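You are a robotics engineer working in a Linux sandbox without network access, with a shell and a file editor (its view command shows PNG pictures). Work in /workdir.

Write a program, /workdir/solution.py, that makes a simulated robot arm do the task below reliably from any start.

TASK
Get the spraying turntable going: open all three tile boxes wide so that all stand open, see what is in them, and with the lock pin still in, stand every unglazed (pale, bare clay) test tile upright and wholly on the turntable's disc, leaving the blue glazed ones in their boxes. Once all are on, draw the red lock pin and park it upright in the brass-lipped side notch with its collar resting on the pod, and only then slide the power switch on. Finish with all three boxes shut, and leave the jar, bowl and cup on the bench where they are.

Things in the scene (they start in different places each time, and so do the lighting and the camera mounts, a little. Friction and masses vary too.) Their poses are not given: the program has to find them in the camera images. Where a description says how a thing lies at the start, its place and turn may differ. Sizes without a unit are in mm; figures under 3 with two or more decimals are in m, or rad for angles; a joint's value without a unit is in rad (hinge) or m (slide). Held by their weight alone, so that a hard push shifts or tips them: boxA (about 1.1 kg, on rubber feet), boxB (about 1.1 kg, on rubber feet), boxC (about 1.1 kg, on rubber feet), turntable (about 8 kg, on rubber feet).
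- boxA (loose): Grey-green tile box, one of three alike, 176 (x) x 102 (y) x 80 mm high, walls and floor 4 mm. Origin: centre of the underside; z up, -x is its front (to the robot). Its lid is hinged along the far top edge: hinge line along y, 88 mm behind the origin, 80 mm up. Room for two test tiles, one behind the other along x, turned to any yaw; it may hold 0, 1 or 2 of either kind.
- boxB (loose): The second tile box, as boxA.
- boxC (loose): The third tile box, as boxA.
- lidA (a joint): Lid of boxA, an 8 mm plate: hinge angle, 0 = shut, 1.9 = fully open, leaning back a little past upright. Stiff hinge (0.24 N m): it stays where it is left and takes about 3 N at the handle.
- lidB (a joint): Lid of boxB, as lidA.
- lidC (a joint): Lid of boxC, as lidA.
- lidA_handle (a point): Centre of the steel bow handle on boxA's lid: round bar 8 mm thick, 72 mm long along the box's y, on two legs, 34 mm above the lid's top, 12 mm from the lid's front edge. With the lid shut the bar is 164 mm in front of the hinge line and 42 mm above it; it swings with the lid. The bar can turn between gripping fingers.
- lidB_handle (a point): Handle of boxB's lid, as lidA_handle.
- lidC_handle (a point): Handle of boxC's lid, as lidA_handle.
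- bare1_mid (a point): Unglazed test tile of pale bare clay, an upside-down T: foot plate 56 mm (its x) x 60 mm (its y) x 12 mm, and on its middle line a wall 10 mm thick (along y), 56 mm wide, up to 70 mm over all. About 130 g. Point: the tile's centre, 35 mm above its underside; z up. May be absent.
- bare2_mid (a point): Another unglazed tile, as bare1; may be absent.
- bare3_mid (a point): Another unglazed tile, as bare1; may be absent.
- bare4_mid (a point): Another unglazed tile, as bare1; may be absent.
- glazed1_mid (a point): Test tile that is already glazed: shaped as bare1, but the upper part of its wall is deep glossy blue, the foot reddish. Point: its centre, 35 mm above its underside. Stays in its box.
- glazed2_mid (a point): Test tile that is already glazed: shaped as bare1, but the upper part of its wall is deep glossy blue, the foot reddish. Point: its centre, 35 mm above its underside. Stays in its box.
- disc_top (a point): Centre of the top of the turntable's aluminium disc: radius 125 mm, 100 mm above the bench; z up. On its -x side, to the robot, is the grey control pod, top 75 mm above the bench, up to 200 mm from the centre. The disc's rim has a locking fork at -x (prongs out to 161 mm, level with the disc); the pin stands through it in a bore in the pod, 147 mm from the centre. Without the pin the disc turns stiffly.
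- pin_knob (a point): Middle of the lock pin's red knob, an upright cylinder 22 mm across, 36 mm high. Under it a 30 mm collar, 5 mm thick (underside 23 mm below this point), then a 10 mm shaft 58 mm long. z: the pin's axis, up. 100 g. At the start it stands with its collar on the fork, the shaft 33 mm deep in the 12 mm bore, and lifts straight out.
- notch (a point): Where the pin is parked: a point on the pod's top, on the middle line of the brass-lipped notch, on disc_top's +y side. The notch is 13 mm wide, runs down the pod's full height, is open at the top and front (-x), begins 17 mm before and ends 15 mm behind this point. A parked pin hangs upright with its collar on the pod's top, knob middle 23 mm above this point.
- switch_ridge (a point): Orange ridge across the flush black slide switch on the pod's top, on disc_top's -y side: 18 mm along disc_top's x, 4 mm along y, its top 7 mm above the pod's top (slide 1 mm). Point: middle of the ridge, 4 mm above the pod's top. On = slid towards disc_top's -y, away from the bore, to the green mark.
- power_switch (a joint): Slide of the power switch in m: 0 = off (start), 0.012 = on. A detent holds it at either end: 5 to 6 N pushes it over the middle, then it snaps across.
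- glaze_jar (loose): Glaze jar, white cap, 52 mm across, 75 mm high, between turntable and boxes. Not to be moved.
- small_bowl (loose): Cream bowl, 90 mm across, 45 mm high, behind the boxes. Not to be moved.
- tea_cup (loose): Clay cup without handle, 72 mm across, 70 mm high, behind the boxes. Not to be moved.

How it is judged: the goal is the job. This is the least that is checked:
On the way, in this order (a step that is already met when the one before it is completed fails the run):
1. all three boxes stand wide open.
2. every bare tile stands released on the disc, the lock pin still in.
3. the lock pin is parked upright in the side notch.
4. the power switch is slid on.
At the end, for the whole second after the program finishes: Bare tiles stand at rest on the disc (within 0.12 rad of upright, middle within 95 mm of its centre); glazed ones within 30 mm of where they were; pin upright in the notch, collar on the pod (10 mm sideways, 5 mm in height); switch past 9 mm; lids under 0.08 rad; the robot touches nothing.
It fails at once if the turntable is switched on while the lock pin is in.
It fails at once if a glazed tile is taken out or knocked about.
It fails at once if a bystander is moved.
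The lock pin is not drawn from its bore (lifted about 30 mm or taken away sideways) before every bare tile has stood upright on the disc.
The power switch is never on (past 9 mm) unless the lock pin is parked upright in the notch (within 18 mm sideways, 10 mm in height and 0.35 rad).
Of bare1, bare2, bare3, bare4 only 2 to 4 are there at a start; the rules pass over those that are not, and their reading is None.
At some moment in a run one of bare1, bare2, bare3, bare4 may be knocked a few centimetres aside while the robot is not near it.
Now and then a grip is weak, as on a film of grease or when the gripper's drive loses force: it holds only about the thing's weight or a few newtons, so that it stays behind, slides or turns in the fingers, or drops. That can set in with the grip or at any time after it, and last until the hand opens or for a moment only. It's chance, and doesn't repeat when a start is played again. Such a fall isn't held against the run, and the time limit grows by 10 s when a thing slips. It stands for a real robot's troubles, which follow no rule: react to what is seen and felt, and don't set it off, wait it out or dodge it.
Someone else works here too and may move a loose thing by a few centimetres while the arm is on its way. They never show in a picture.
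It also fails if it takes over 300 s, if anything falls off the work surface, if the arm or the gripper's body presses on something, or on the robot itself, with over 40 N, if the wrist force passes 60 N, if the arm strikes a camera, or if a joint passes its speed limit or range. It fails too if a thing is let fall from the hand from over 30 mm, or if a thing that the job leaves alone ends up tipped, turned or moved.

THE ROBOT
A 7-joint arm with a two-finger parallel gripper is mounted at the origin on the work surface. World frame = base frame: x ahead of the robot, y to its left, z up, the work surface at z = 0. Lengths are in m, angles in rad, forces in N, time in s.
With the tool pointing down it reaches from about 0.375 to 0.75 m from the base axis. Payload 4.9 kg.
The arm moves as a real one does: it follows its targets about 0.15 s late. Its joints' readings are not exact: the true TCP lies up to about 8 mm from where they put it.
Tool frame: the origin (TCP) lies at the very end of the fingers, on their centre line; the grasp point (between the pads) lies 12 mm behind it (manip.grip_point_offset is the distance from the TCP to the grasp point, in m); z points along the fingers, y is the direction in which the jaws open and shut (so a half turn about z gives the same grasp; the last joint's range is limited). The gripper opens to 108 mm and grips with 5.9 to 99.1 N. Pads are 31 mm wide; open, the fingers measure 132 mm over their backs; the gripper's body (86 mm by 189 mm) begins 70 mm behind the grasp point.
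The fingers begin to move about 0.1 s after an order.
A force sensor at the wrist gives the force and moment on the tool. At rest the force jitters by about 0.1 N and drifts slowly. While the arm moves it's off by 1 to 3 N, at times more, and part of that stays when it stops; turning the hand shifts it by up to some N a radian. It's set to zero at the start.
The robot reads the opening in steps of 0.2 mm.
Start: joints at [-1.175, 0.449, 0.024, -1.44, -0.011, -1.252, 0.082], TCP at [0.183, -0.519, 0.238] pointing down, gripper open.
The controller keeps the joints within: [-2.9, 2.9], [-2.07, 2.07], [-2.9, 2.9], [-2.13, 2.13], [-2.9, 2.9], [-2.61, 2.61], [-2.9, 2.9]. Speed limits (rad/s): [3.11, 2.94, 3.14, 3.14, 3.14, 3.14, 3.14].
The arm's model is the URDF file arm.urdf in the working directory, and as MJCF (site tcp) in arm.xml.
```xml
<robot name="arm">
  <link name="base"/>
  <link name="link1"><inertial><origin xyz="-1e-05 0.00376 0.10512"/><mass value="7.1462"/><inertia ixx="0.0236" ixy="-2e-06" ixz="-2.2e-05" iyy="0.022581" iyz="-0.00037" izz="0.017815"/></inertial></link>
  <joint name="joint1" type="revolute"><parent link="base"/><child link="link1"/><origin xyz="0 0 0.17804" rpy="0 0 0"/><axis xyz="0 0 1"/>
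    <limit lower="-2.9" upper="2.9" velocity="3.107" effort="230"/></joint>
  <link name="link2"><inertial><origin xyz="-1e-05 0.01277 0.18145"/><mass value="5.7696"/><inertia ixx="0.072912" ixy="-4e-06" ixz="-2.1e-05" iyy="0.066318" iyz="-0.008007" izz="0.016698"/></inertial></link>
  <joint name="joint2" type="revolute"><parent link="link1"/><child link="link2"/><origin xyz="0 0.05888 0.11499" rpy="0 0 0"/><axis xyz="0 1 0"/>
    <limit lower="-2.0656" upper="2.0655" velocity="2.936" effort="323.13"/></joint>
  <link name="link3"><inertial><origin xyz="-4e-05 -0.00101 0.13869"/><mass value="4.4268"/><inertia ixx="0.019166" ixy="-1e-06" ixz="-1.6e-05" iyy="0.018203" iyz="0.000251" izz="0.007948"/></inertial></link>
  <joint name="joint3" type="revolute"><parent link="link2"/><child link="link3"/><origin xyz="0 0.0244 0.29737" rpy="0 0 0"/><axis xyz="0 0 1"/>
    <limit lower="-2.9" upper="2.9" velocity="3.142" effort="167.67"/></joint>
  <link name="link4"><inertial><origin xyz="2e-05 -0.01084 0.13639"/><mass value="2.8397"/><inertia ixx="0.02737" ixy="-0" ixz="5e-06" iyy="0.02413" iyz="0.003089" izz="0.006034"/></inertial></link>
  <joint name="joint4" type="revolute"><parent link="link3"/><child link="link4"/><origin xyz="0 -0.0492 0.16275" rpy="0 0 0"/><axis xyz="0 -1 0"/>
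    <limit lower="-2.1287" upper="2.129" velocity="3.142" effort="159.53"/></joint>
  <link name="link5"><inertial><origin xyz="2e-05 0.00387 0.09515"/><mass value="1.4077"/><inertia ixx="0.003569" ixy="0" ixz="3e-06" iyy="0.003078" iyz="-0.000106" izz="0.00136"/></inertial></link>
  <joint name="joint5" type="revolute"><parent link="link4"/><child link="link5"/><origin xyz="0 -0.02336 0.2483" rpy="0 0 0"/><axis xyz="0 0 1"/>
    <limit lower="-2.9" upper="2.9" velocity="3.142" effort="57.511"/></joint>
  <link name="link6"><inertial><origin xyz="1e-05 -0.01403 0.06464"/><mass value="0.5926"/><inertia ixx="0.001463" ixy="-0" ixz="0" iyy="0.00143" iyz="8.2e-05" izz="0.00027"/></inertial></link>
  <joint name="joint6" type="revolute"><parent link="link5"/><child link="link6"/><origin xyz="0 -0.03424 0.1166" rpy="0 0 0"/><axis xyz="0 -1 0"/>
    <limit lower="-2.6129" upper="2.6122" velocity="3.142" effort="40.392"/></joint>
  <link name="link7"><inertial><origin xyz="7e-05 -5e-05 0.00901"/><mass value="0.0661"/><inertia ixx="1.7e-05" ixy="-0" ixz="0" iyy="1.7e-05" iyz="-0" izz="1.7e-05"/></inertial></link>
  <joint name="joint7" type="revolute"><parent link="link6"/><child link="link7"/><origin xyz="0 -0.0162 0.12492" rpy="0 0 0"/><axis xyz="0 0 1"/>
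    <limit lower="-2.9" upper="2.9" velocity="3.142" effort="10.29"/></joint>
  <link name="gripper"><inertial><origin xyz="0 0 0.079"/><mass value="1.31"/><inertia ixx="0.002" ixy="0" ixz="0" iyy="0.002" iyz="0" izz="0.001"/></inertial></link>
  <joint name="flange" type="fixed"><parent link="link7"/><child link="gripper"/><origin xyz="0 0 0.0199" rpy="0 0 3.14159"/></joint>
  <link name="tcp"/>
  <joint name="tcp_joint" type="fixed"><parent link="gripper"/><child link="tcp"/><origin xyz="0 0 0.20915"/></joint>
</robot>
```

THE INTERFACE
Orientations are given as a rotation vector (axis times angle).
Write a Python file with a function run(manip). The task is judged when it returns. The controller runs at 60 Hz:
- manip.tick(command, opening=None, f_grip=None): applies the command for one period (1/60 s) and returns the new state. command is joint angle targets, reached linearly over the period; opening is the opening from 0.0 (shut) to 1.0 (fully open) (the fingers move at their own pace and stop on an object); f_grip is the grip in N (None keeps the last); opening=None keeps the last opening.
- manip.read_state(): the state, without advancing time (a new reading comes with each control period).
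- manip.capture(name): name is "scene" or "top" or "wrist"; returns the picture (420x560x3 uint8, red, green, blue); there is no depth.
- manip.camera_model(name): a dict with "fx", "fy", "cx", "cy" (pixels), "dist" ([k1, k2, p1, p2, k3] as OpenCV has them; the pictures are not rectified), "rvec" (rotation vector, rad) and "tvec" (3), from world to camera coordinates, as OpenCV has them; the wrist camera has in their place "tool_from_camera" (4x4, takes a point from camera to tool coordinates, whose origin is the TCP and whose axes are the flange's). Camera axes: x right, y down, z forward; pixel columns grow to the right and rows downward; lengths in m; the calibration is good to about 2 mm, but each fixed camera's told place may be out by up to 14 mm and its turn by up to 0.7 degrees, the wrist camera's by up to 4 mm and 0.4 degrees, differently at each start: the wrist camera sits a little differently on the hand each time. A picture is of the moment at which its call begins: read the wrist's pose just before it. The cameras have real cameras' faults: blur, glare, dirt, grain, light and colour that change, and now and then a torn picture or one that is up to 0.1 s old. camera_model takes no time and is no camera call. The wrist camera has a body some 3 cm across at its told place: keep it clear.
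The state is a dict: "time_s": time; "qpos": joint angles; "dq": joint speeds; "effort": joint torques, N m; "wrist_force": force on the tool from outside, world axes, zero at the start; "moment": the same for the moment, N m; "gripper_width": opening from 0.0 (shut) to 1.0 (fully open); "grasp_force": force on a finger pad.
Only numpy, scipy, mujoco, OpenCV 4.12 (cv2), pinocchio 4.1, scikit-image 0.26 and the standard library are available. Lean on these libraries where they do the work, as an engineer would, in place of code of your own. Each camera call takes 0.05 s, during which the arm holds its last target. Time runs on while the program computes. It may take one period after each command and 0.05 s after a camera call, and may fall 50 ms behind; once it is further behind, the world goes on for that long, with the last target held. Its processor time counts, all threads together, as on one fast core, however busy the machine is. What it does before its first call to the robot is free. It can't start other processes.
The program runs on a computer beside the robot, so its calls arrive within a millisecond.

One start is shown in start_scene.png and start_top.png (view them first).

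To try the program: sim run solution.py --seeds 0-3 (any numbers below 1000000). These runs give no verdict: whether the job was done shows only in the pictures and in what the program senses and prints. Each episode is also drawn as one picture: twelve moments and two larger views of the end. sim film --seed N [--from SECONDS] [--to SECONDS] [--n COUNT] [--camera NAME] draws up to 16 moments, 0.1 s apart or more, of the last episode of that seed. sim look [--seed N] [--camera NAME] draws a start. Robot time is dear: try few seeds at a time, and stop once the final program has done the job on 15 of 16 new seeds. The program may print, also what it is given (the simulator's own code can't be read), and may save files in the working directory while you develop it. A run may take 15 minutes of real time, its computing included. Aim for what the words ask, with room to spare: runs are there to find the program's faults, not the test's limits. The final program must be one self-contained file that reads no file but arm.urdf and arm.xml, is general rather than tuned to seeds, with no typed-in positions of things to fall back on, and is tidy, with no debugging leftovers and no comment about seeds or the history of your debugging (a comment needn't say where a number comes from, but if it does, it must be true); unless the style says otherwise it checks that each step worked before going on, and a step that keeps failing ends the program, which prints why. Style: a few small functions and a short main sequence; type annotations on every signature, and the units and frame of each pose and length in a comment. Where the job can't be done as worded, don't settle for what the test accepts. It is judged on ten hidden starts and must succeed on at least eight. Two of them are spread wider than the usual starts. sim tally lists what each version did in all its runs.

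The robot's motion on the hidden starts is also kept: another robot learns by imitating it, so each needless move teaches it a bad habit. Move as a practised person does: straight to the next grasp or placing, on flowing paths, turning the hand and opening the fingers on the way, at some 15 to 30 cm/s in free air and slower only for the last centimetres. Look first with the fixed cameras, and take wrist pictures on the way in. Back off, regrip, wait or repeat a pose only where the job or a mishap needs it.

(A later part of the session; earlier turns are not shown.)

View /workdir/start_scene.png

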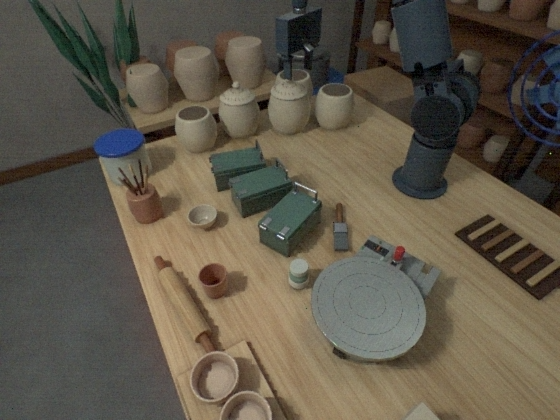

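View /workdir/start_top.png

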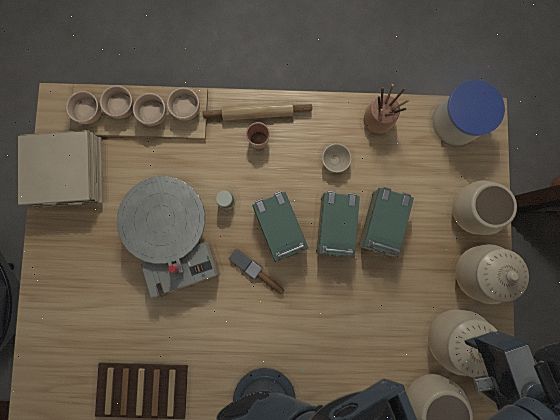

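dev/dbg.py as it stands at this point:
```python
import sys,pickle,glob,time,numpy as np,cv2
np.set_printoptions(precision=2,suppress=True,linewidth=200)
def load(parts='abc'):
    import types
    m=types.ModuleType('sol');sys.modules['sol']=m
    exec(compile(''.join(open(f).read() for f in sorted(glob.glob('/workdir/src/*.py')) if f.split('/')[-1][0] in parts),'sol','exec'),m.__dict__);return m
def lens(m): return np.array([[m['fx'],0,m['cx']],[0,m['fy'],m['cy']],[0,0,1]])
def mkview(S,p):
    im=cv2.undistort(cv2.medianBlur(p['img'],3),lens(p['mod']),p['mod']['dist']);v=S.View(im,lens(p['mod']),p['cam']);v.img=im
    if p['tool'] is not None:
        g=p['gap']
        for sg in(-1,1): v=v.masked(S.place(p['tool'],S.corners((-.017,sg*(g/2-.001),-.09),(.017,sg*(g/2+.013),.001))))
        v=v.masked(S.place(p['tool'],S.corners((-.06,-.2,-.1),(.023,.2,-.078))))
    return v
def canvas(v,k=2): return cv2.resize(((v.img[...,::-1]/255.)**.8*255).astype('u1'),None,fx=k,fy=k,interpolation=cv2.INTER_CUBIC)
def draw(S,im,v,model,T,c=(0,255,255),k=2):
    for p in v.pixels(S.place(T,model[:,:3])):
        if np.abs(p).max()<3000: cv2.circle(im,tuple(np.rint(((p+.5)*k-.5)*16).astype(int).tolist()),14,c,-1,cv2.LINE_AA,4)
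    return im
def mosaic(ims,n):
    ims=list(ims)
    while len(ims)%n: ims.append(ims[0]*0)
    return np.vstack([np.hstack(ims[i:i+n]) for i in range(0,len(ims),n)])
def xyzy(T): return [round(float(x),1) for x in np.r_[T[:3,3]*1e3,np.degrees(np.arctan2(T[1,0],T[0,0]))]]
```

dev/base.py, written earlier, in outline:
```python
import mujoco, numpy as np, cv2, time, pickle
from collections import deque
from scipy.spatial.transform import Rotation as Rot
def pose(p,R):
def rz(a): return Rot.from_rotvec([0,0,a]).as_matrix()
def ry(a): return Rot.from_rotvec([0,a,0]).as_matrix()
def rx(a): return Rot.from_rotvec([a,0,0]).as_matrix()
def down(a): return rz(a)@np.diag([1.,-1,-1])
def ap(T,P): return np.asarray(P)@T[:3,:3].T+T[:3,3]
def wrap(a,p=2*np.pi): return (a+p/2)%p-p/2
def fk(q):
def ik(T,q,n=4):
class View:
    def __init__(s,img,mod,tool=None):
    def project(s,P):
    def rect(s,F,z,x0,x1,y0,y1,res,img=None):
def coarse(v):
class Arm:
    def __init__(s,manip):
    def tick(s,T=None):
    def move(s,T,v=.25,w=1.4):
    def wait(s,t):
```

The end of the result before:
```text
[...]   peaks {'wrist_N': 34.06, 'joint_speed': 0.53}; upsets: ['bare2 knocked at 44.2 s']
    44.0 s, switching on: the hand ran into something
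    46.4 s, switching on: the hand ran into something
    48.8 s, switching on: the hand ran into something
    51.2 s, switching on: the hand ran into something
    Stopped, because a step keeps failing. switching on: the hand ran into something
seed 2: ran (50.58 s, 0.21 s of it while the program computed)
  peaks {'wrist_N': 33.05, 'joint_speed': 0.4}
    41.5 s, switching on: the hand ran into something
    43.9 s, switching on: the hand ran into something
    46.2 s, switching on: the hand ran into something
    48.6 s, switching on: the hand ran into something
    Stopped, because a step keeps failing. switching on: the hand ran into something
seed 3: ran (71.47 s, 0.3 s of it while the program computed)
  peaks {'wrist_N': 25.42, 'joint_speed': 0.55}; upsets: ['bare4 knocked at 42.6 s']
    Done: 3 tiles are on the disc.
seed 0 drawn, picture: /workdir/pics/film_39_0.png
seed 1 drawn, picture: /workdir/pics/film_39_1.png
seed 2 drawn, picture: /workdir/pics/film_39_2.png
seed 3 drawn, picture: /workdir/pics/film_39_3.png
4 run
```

```bash
cd /workdir; python3 dev/show.py 2 tk 41.1 41.8 1; python3 dev/show.py 3 sum | tail -32;  python3 dev/show.py 0 ev 16 33; python3 dev/show.py 0 pics
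```

View /workdir/pics/a.png

View /workdir/pics/film_39_3.png

```text
41.11 [436.5 145.1  82.1] [436.4 145.2  85.1] F [-0.3 -0.1  0.1] w0.5/0 g0.0 switch_on
41.12 [436.5 145.1  81.7] [436.4 145.2  84.8] F [-0.   0.1  0.1] w0.5/0 g0.0 switch_on
41.14 [436.5 145.1  81.4] [436.5 145.2  84.5] F [-0.2  0.2  0.1] w0.5/0 g0.0 switch_on
41.16 [436.5 145.1  81.1] [436.5 145.3  84.2] F [-0.2  0.3  0. ] w0.5/0 g0.0 switch_on
41.17 [436.5 145.1  80.7] [436.6 145.3  83.9] F [-0.6  0.2  0.1] w0.5/0 g0.0 switch_on
41.19 [436.5 145.1  80.4] [436.6 145.3  83.6] F [-0.5  0.1  0.4] w0.5/0 g0.0 switch_on
41.21 [436.5 145.1  80.1] [436.6 145.3  83.3] F [-0.2 -0.1  0.5] w0.5/0 g0.0 switch_on
41.23 [436.5 145.1  79.7] [436.6 145.3  82.9] F [-0.2  0.3  0.6] w0.5/0 g0.0 switch_on
41.24 [436.5 145.1  79.4] [436.6 145.3  82.6] F [-0.2  0.2  0.5] w0.5/0 g0.0 switch_on
41.26 [436.5 145.1  79.1] [436.6 145.3  82.3] F [0.  0.  0.5] w0.5/0 g0.0 switch_on
41.27 [436.5 145.1  78.7] [436.6 145.3  81.9] F [-0.1  0.1  0.2] w0.5/0 g0.0 switch_on
41.29 [436.5 145.1  78.4] [436.6 145.3  81.6] F [-0.2  0.   0.1] w0.5/0 g0.0 switch_on
41.31 [436.5 145.1  78.1] [436.6 145.2  81.2] F [-0.2  0.1  0.1] w0.5/0 g0.0 switch_on
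41.33 [436.5 145.1  77.7] [436.6 145.2  80.9] F [-0.1  0.3  0. ] w0.5/0 g0.0 switch_on
41.34 [436.5 145.1  77.4] [436.6 145.2  80.5] F [-0.1  0.2  0.1] w0.5/0 g0.0 switch_on
41.36 [436.5 145.1  77.1] [436.6 145.2  80.2] F [-0.2  0.2 -0.2] w0.5/0 g0.0 switch_on
41.38 [436.5 145.1  76.7] [436.6 145.2  79.8] F [-0.6  0.1 -0.2] w0.5/0 g0.0 switch_on
41.39 [436.5 145.1  76.4] [436.6 145.2  79.4] F [-0.4  0.1 -0.1] w0.5/0 g0.0 switch_on
41.41 [436.5 145.1  76.1] [436.6 145.2  79.1] F [-0.6  0.2  0.1] w0.5/0 g0.0 switch_on
41.42 [436.5 145.1  75.7] [436.6 145.2  78.8] F [-0.8  0.1  4.5] w0.5/0 g2.7 switch_on
41.44 [436.6 145.2  78.8] [436.6 145.2  78.5] F [-2.7  0.5 16.1] w0.5/0 g8.3 switch_on
41.46 [436.6 145.2  78.8] [436.6 145.1  78.3] F [-3.8  0.7 24.9] w0.5/0 g12.8 switch_on
41.48 [436.6 145.2  78.8] [436.6 145.1  78.2] F [-3.8  0.9 30. ] w0.5/0 g15.3 switch_on
41.49 [436.6 145.1  78.2] [436.6 145.   78.2] F [-4.   0.8 30.2] w0.5/20 g15.4 
41.51 [436.6 145.1  78.2] [436.7 145.   78.2] F [-4.4  0.3 28.5] w0.5/20 g14.3 
41.52 [436.6 145.1  78.2] [436.7 145.   78.3] F [-4.2  0.1 26.1] w0.5/20 g13.2 
41.54 [436.6 145.1  78.2] [436.7 145.   78.3] F [-3.8  0.1 23.6] w0.5/20 g11.7 
41.56 [436.6 145.1  78.2] [436.7 145.   78.4] F [-3.8  0.1 21.5] w0.5/20 g10.8 
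41.58 [436.6 145.1  78.2] [436.7 145.   78.4] F [-3.5  0.2 20.1] w0.5/20 g10.0 
41.59 [436.6 145.1  78.2] [436.7 145.   78.4] F [-4.   1.1 19.5] w1.0/20 g9.8 
41.61 [436.6 145.1  78.2] [436.6 145.1  78.4] F [-4.3  2.  19.6] w2.0/20 g9.9 
41.62 [436.6 145.1  78.2] [436.6 145.1  78.4] F [-4.6  2.8 20.3] w3.4/20 g10.2 
41.64 [436.6 145.1  78.2] [436.6 145.1  78.4] F [-5.2  3.6 21. ] w4.9/20 g10.5 
41.66 [436.6 145.1  78.3] [436.5 145.2  78.4] F [-5.5  3.8 21.6] w6.6/20 g10.8 
41.67 [436.6 145.1  78.4] [436.5 145.2  78.4] F [-5.4  3.6 22.1] w8.5/20 g11.1 
41.69 [436.6 145.1  78.5] [436.5 145.3  78.4] F [-4.8  2.5 22. ] w10.5/20 g11.1 
41.71 [436.6 145.1  78.7] [436.5 145.3  78.4] F [-3.9  0.9 21.2] w12.7/20 g10.6 
41.73 [436.6 145.1  79. ] [436.5 145.2  78.4] F [-2.6 -1.2 19.5] w14.6/20 g9.7 
41.74 [436.6 145.1  79.5] [436.6 145.1  78.4] F [-1.2 -2.7 17. ] w16.4/20 g8.6 
41.76 [436.6 145.1  80. ] [436.7 144.9  78.5] F [-0.1 -3.4 15.1] w17.3/20 g7.6 
41.77 [436.6 145.1  80.7] [436.7 144.8  78.5] F [ 0.2 -3.5 13.4] w18.3/20 g6.8 
41.79 [436.6 145.1  81.4] [436.8 144.7  78.5] F [ 0.4 -3.5 11.5] w18.8/20 g5.9 
 19.46- 20.14 pick_tile/descend                        F  1.4 dq0.25
 20.16- 21.32 pick_tile                                F  5.3 dq0.46
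 21.34- 24.64 set_down                                 F  8.2 dq0.77
 24.66- 26.93 pick_tile/approach                       F  3.3 dq0.65
 26.99- 27.66 pick_tile/descend                        F  1.5 dq0.21
 27.68- 28.84 pick_tile                                F  7.1 dq0.43
 28.86- 32.62 set_down                                 F  8.3 dq0.50
 32.64- 35.26 pick_tile/approach                       F  2.2 dq0.54
 35.33- 35.99 pick_tile/descend                        F  1.2 dq0.18
 36.01- 37.17 pick_tile                                F  3.0 dq0.39
 37.19- 41.61 set_down                                 F  8.4 dq0.67
 41.62- 42.77 park_pin/approach                        F  2.9 dq1.00
 42.84- 43.46 park_pin/descend                         F  1.3 dq0.23
 43.48- 47.61 park_pin                                 F 23.4 dq0.38
 47.62- 48.49 switch_on/approach                       F  2.1 dq0.49
 48.56- 51.36 switch_on                                F 29.6 dq0.29
 51.42- 52.99 shut_box/take_handle/approach            F  2.7 dq1.72
 53.06- 53.69 shut_box/take_handle/descend             F  1.1 dq0.22
 53.71- 54.24 shut_box/take_handle                     F  1.2 dq0.20
 54.26- 55.91 shut_box/swing_lid                       F 11.6 dq0.71
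 55.92- 57.21 shut_box                                 F 21.5 dq0.55
 57.23- 59.24 shut_box/take_handle/approach            F  2.2 dq1.39
 59.31- 60.01 shut_box/take_handle/descend             F  1.4 dq0.29
 60.02- 60.56 shut_box/take_handle                     F  1.4 dq0.26
 60.58- 62.19 shut_box/swing_lid                       F 11.4 dq0.83
 62.21- 63.42 shut_box                                 F 20.9 dq0.58
 63.44- 65.21 shut_box/take_handle/approach            F  2.4 dq1.11
 65.28- 65.96 shut_box/take_handle/descend             F  1.4 dq0.23
 65.97- 66.51 shut_box/take_handle                     F  1.3 dq0.18
 66.53- 68.19 shut_box/swing_lid                       F 11.4 dq0.71
 68.21- 69.46 shut_box                                 F 22.2 dq0.48
 69.47- 69.96                                          F  1.8 dq0.35
 16.27    pic8 top fit n=171 (491.0 -388.3 -1.2 -46.8) score [0.58] agree 0.73
 16.27    pic8 top fit n=72 (458.6 -358.8 2.8 -23.8) score [0.62, 0.18] agree 0.73
 16.27    pic8 top fit n=72 (535.8 -420.8 2.8 40.9) score [0.62, 0.18] agree 0.29
 16.27 find_tiles -> (-43.7 -3.5 -0.0 23.0)G [8 ms]
 16.27    pic8 top fit n=171 (478.2 -198.8 -1.0 -24.6) score [0.69] agree 0.83
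 16.27    pic8 top fit n=72 (437.7 -181.3 3.0 -6.0) score [0.75, 0.24] agree 0.69
 16.27    pic8 top fit n=72 (484.8 -217.9 3.0 112.8) score [0.75, 0.24] agree 0.25
 16.27 find_tiles -> (-44.1 -0.9 -0.0 18.6)G [8 ms]
 17.55    pic9 wrist fit n=171 (619.6 -75.9 1.8 -7.0) score [0.58] agree 0.57
 17.55    pic9 wrist fit n=171 (619.5 -75.9 1.8 -7.0) score [0.58] agree 0.57
 17.55    pic9 wrist fit n=72 (575.6 -72.2 5.8 14.2) score [0.63, 0.47] agree 0.61
 17.55    pic9 wrist fit n=72 (660.5 -79.6 5.8 139.4) score [0.63, 0.47] agree 0.35
 17.55 find_tiles -> (-44.0 -1.7 0.0 21.2)b [8 ms]
 17.55 plan_grasp -> tile (575.6 -72.2 5.8 14.2) [0.0, 0.0, 0.0, 0.0, 32.0, 32.0] [12 ms]
 18.78    pic10 wrist fit n=172 (621.3 -76.5 1.5 -6.7) score [0.25] agree 0.71
 18.78    pic10 wrist fit n=72 (578.8 -73.4 5.5 13.9) score [0.72] agree 0.65
 18.78 find_tiles -> (1.4 -0.2 0.0 20.6)b [12 ms]
 19.97    pic11 top fit n=146 (511.3 374.3 -0.6 39.0) score [0.65] agree 0.71
 20.72 plan_spot -> (35.0 35.0 100.0 0.0) [2 ms]
 22.97    pic12 wrist fit n=42 (489.7 378.0 -0.6 39.2) score [0.61] agree 0.59
 24.18    pic13 top fit n=171 (490.6 -388.6 -1.2 -46.7) score [0.61] agree 0.71
 24.18    pic13 top fit n=72 (458.7 -358.8 2.8 -23.4) score [0.69, 0.22] agree 0.81
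 24.18    pic13 top fit n=72 (528.1 -428.7 2.8 40.6) score [0.69, 0.22] agree 0.34
 24.18 find_tiles -> (-43.6 -2.9 -0.0 23.4)G [12 ms]
 24.18    pic13 top fit n=171 (477.8 -198.6 -1.0 -24.7) score [0.64] agree 0.86
 24.18    pic13 top fit n=72 (437.6 -181.2 3.0 -6.0) score [0.68, 0.17] agree 0.66
 24.18    pic13 top fit n=72 (475.7 -216.1 3.0 117.2) score [0.68, 0.17] agree 0.21
 24.18 find_tiles -> (-43.8 -1.0 -0.0 18.7)G [8 ms]
 24.18    pic13 top fit n=172 (631.2 -82.5 1.5 -7.6) score [0.61] agree 0.78
 24.18    pic13 top fit n=72 (671.0 -88.3 5.5 140.6) score [0.73, 0.09] agree 0.93
 24.18    pic13 top fit n=72 (612.0 -92.6 5.5 22.7) score [0.73, 0.09] agree 0.23
 24.18 find_tiles -> (40.2 -0.5 -0.0 148.2)b [9 ms]
 24.57 plan_grasp -> tile (661.2 -81.7 5.5 141.5) [10.0, 0.0, -12.0, 180.0, 32.0, 32.0] [7 ms]
 26.93    pic14 wrist fit n=172 (622.0 -78.6 -7.5 -6.5) score [0.24] agree 0.50
 26.93    pic14 wrist fit n=172 (622.0 -78.2 -6.0 -6.5) score [0.24] agree 0.51
 26.93    pic14 wrist fit n=72 (663.7 -81.2 -2.0 142.0) score [0.39] agree 0.27
 26.93 find_tiles ->  [8 ms]
 27.17    pic15 wrist fit n=172 (622.0 -78.7 -7.4 -6.4) score [0.22] agree 0.50
 27.17    pic15 wrist fit n=72 (663.7 -81.0 -3.4 141.4) score [0.37] agree 0.28
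 27.17 find_tiles ->  [8 ms]
 27.33    pic16 wrist fit n=172 (621.8 -78.7 -6.8 -6.6) score [0.2] agree 0.41
 27.33    pic16 wrist fit n=72 (663.5 -80.7 -2.8 141.7) score [0.32] agree 0.33
 27.33 find_tiles ->  [4 ms]
 27.50    pic17 wrist fit n=172 (621.9 -78.9 -7.1 -6.4) score [0.2] agree 0.40
 27.50    pic17 wrist fit n=72 (663.9 -80.5 -3.1 142.0) score [0.3] agree 0.40
 27.50 find_tiles ->  [8 ms]
 27.67    pic18 wrist fit n=172 (621.8 -78.7 -5.7 -6.3) score [0.19] agree 0.38
 27.67    pic18 wrist fit n=72 (663.6 -80.7 -1.7 142.1) score [0.28] agree 0.41
 27.67 find_tiles ->  [5 ms]
 27.83    pic19 wrist fit n=172 (621.9 -79.0 -7.1 -6.3) score [0.19] agree 0.42
 27.83    pic19 wrist fit n=72 (663.5 -80.8 -3.1 141.8) score [0.29] agree 0.34
 27.83 find_tiles ->  [12 ms]
 27.98 MISHAP in pick_tile/approach: the wrist camera gives no steady fix
 27.98 MISHAP in pick_tile: the wrist camera gives no steady fix
 29.87    pic20 wrist fit n=171 (619.6 -77.2 -0.3 -6.4) score [0.46] agree 0.61
 29.87    pic20 wrist fit n=171 (620.0 -77.1 0.3 -5.8) score [0.46] agree 0.56
 29.87    pic20 wrist fit n=72 (661.5 -80.7 4.3 141.1) score [0.43, 0.19] agree 0.42
 29.87    pic20 wrist fit n=72 (563.9 -61.9 4.3 83.6) score [0.43, 0.19] agree 0.22
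 29.87 find_tiles ->  [4 ms]
 31.72    pic21 wrist fit n=146 (491.8 376.8 1.4 40.7) score [0.49] agree 0.70
 31.72    pic21 wrist fit n=146 (491.8 376.8 1.3 40.7) score [0.49] agree 0.69
 32.02    pic22 wrist fit n=146 (491.7 376.8 1.6 40.6) score [0.44] agree 0.61
```

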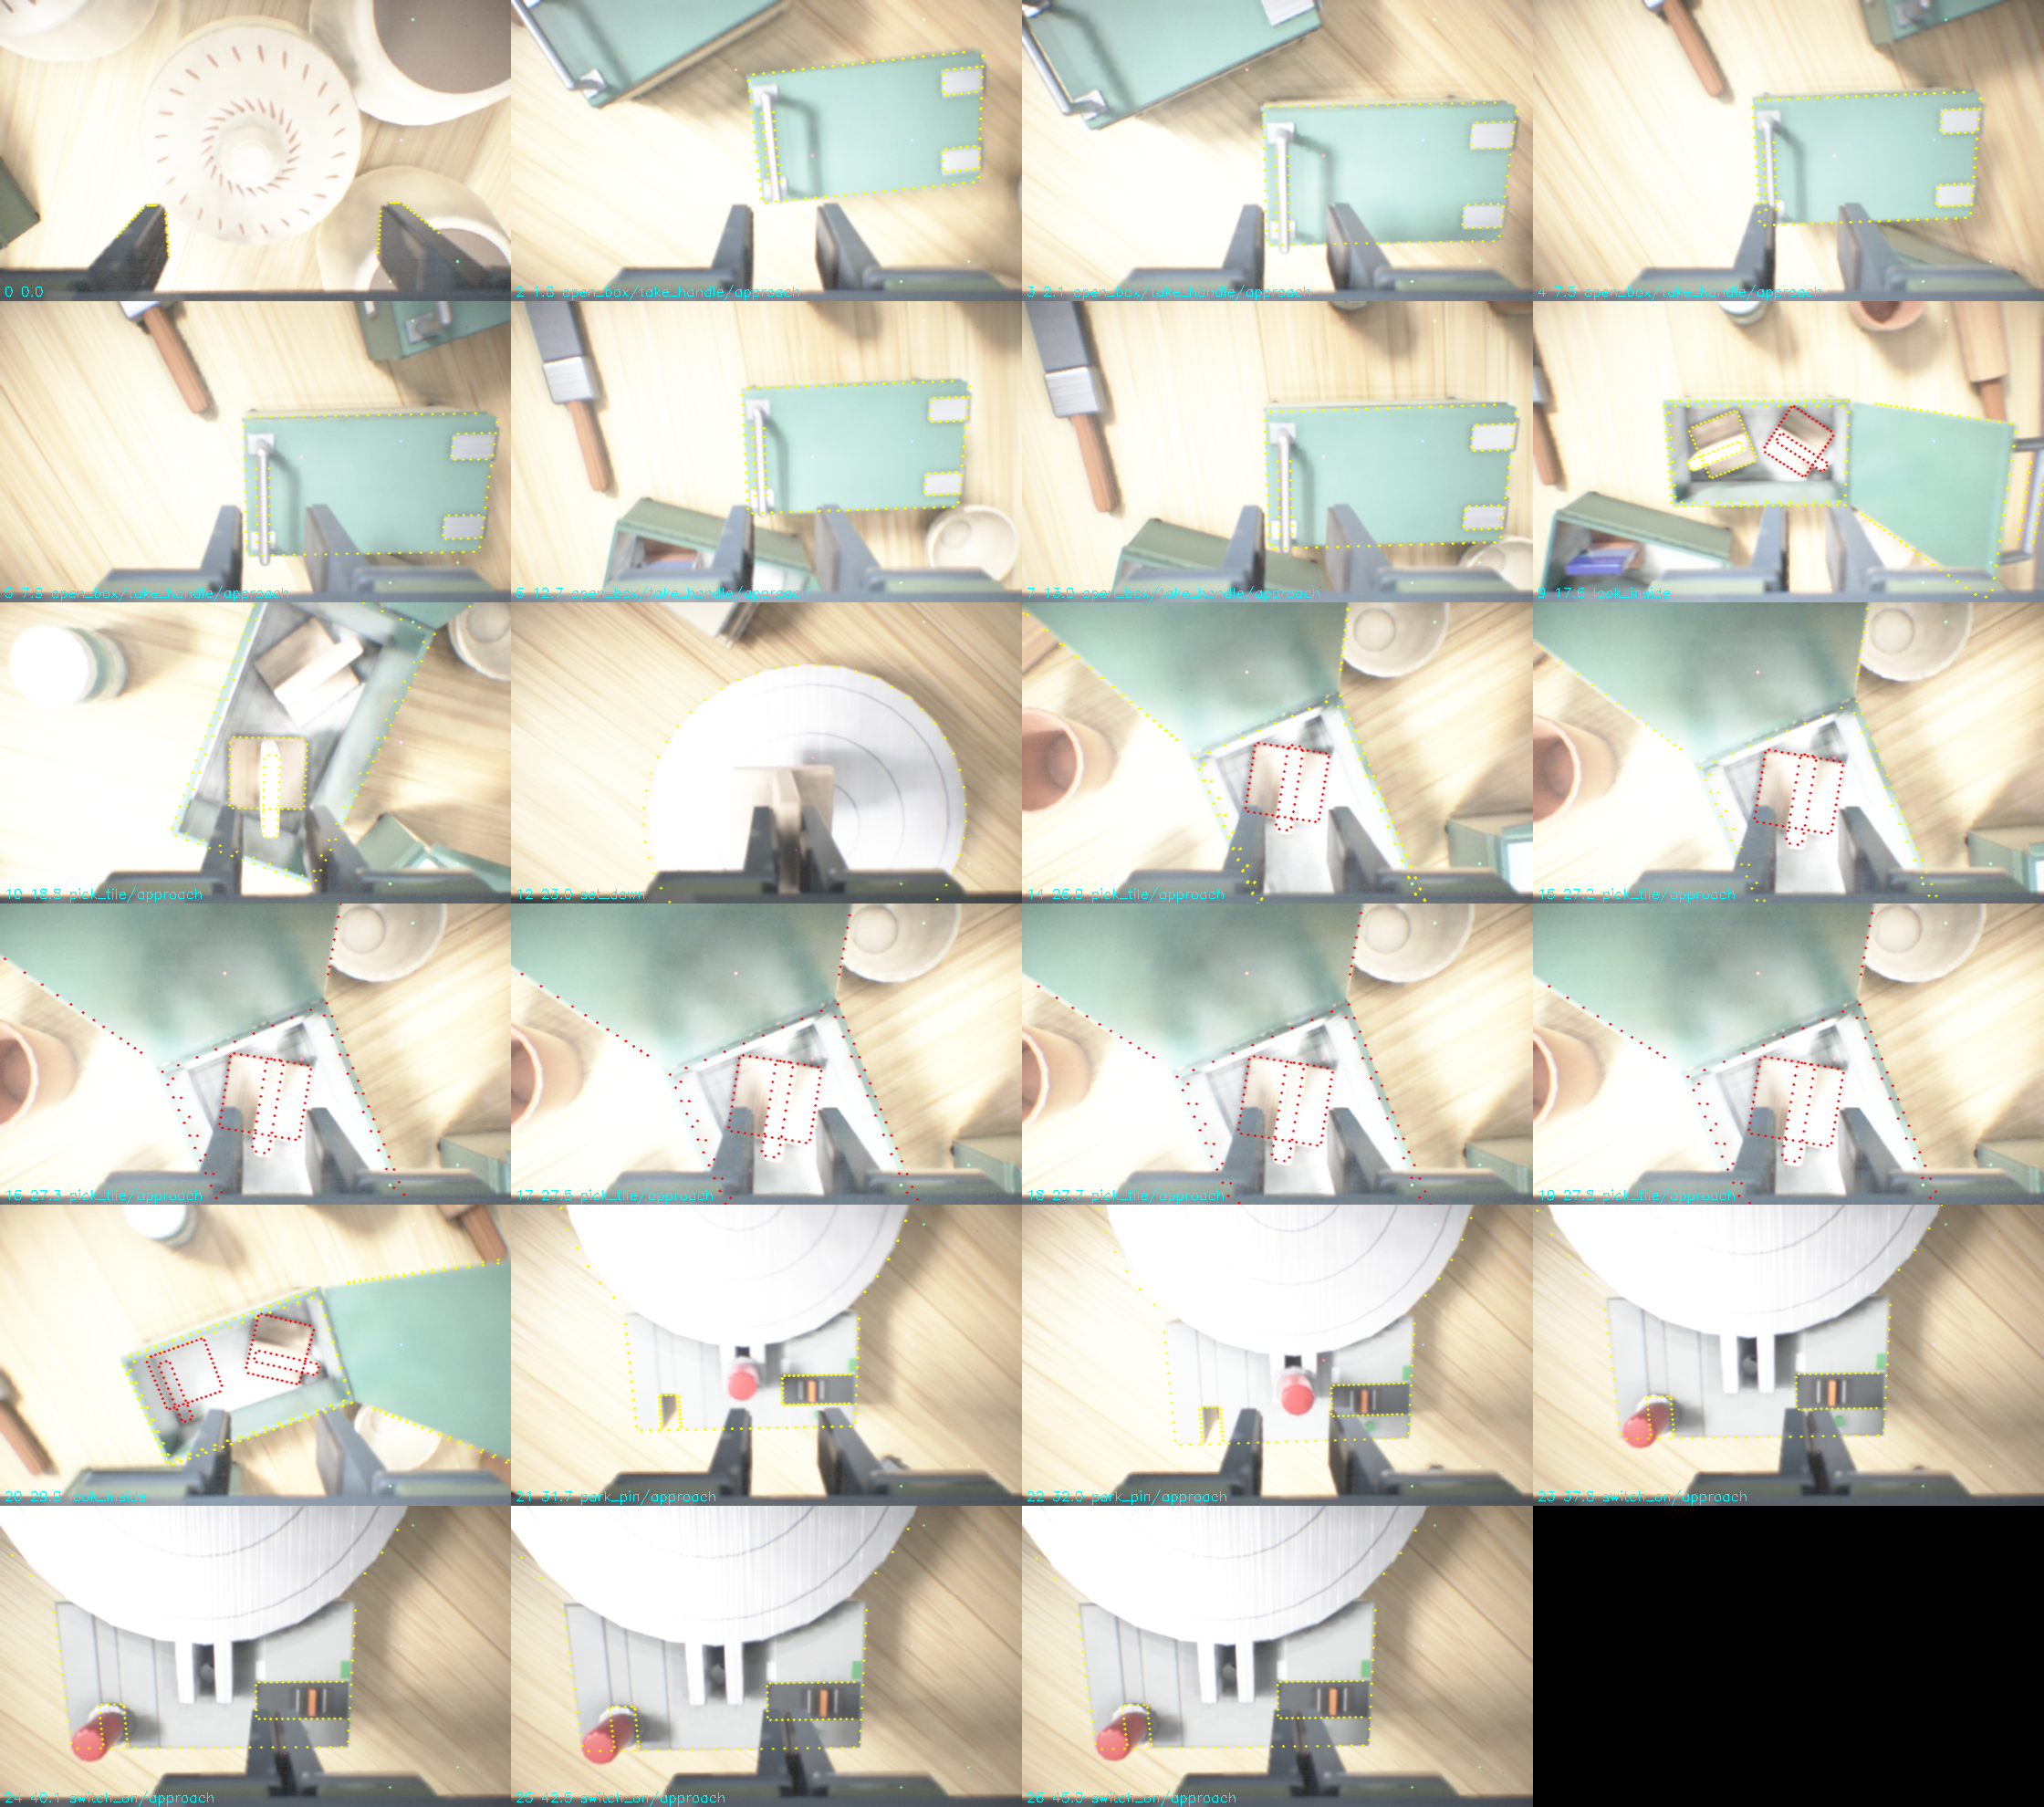

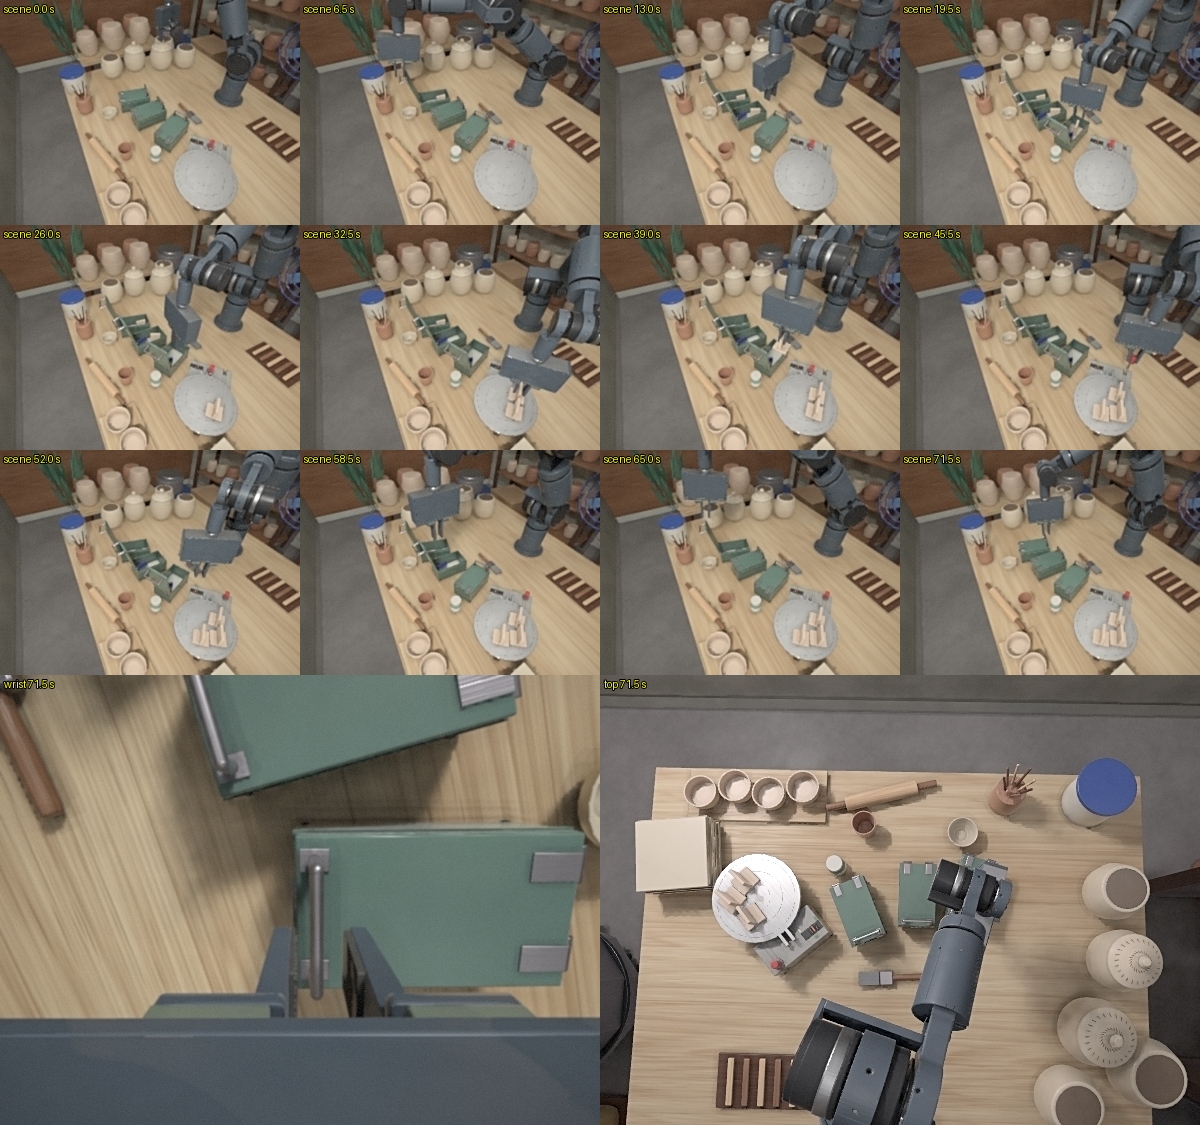

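```bash
cd /workdir; cat > dev/t16.py <<'E'
from dbg import *
import base
S=load('abc')
for s in range(4):
    L=pickle.load(open(f'data/r{s}.pkl','rb'))
    zs=[(round(p['st']['time_s'],1),round(f[2][2,3]*1e3,1)) for p in L['pics'] if p['name']=='wrist' and ('switch' in p['tag'] or 'pin' in p['tag']) for f in p['fits'][-1:]]
    t=[x for x in L['ticks'] if x[4]=='switch_on' and x[3]['wrist_force'][2]>4][0]
    print(s,zs,'contact',round(base.fk(t[3]['qpos'])[2,3]*1e3-76,1))
def view(p,k):
    im=cv2.undistort(cv2.medianBlur(p['img'],3),lens(p['mod']),p['mod']['dist']);v=S.View(im,np.eye(3),np.eye(4));v.matrix=p['matrix'];v.eye=p['eye']
    g=cv2.GaussianBlur(im.astype('f4'),(3,3),.6);v.log=(np.log(g+10)*k[0]-k[1]*np.log(k[2]-g)).astype('f4');return v
for s in range(4):
    L=pickle.load(open(f'data/r{s}.pkl','rb'))
    for i,p in enumerate(L['pics']):
        for f in p['fits']:
            if len(f[0])==72 and (p['name']=='wrist' or i<12):
                o=''
                for k in((1,0,300),(.9,.3,285),(.8,.5,275)):
                    v=view(p,k);T,sc=S.search(v,S.tile_model(),f[2],(.01,.01),np.arange(15)*np.pi/15,.0025)[0];T,q=S.refine(v,S.tile_model(v.eye_in(T)),T,True,(4,3,2));o+=' | %.2f %.2f %4.1f'%(sc,q,S.apart(T,f[2])*1e3)
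                print(s,i,p['name'],o)
E
python3 dev/t16.py
```

```text
0 [(31.7, np.float64(1.3)), (32.0, np.float64(1.6)), (37.8, np.float64(2.6)), (40.1, np.float64(2.5)), (42.5, np.float64(4.5)), (45.0, np.float64(2.6))] contact 2.6
1 [(36.7, np.float64(0.4)), (37.0, np.float64(1.1)), (42.8, np.float64(2.0)), (45.1, np.float64(2.7)), (47.5, np.float64(2.7)), (49.9, np.float64(2.8))] contact 2.7
2 [(34.2, np.float64(0.8)), (34.4, np.float64(1.1)), (40.2, np.float64(2.4)), (42.5, np.float64(2.1)), (44.9, np.float64(2.2)), (47.3, np.float64(2.2))] contact 2.8
3 [(42.5, np.float64(1.7)), (42.8, np.float64(2.3)), (48.5, np.float64(3.0))] contact 2.7
0 8 top  | 0.65 0.74  0.8 | 0.65 0.74  0.8 | 0.65 0.76  0.9
0 8 top  | 0.19 0.29  2.9 | 0.20 0.29  2.9 | 0.20 0.29  2.9
0 8 top  | 0.77 0.71  0.1 | 0.78 0.72  0.1 | 0.78 0.72  0.1
0 8 top  | 0.28 0.25  0.0 | 0.29 0.26  0.5 | 0.30 0.22  1.7
0 9 wrist  | 0.70 0.61  0.0 | 0.82 0.57  0.2 | 0.91 0.62  0.3
0 9 wrist  | 0.53 0.39  0.9 | 0.68 0.47  0.5 | 0.77 0.57  0.6
0 10 wrist  | 0.73 0.71  0.1 | 0.90 0.74  0.1 | 0.95 0.72  0.1
0 14 wrist  | 0.47 0.25  0.1 | 0.63 0.40  0.9 | 0.67 0.46  1.2
0 15 wrist  | 0.42 0.25  0.1 | 0.57 0.38  1.0 | 0.60 0.36  1.4
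0 16 wrist  | 0.40 0.26  0.2 | 0.55 0.38  1.0 | 0.59 0.40  1.3
0 17 wrist  | 0.37 0.29  0.3 | 0.52 0.32  1.3 | 0.57 0.40  1.7
0 18 wrist  | 0.37 0.31  0.3 | 0.50 0.32  1.0 | 0.54 0.42  1.4
0 19 wrist  | 0.37 0.26  0.2 | 0.50 0.31  1.1 | 0.54 0.38  1.3
0 20 wrist  | 0.51 0.40  0.2 | 0.66 0.60  0.4 | 0.73 0.65  0.6
0 20 wrist  | 0.33 0.32  2.2 | 0.43 0.32  2.3 | 0.46 0.32  2.3
1 8 top  | 0.73 0.90  0.0 | 0.85 0.92  0.3 | 0.90 0.88  0.6
1 8 top  | 0.17 0.35  7.0 | 0.22 0.36  7.0 | 0.26 0.35  7.0
1 8 top  | 0.83 0.94  0.1 | 0.84 0.94  0.1 | 0.85 0.94  0.1
1 8 top  | 0.70 0.89  0.3 | 0.76 0.90  0.2 | 0.80 0.88  0.2
1 9 wrist  | 0.85 0.69  0.1 | 0.88 0.69  0.0 | 0.89 0.71  0.1
1 9 wrist  | 0.25 0.11 11.3 | 0.27 0.10 11.3 | 0.29 0.11 10.9
1 10 wrist  | 0.94 0.75  0.0 | 0.96 0.69  0.1 | 0.96 0.71  0.1
1 14 wrist  | 0.70 0.54  0.1 | 0.75 0.54  0.1 | 0.76 0.54  0.2
2 8 top  | 0.77 0.71  0.5 | 0.80 0.74  0.5 | 0.81 0.72  0.4
2 8 top  | 0.19 0.25 10.1 | 0.20 0.28 10.2 | 0.21 0.28 10.0
2 8 top  | 0.71 0.76  0.3 | 0.72 0.74  0.0 | 0.72 0.75  0.1
2 8 top  | 0.19 0.28  0.6 | 0.21 0.31  0.6 | 0.22 0.31  0.6
2 9 wrist  | 0.74 0.67  0.0 | 0.80 0.68  0.1 | 0.83 0.68  0.1
2 9 wrist  | 0.63 0.49  0.4 | 0.69 0.44  0.1 | 0.71 0.50  0.1
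2 10 wrist  | 0.79 0.49  0.0 | 0.84 0.51  0.1 | 0.84 0.57  0.3
2 14 wrist  | 0.81 0.61  0.0 | 0.88 0.51  0.2 | 0.91 0.53  0.4
3 8 top  | 0.73 0.82  1.3 | 0.78 0.82  1.2 | 0.80 0.85  1.0
3 8 top  | 0.16 0.26  1.0 | 0.18 0.26  1.3 | 0.19 0.28  1.5
3 8 top  | 0.88 0.93  0.0 | 0.88 0.93  0.1 | 0.88 0.93  0.1
3 8 top  | 0.83 0.97  0.2 | 0.86 0.97  0.1 | 0.87 0.97  0.0
3 9 wrist  | 0.82 0.61  0.3 | 0.83 0.62  0.3 | 0.83 0.62  0.1
3 9 wrist  | 0.82 0.79  0.0 | 0.92 0.72  0.2 | 0.94 0.71  0.3
3 10 wrist  | 0.85 0.67  0.0 | 0.94 0.72  0.2 | 0.94 0.72  1.1
3 14 wrist  | 0.91 0.75  0.0 | 0.96 0.85  0.0 | 0.97 0.82  0.1
3 18 wrist  | 0.93 0.64  0.1 | 0.96 0.71  0.1 | 0.97 0.71  0.2
```

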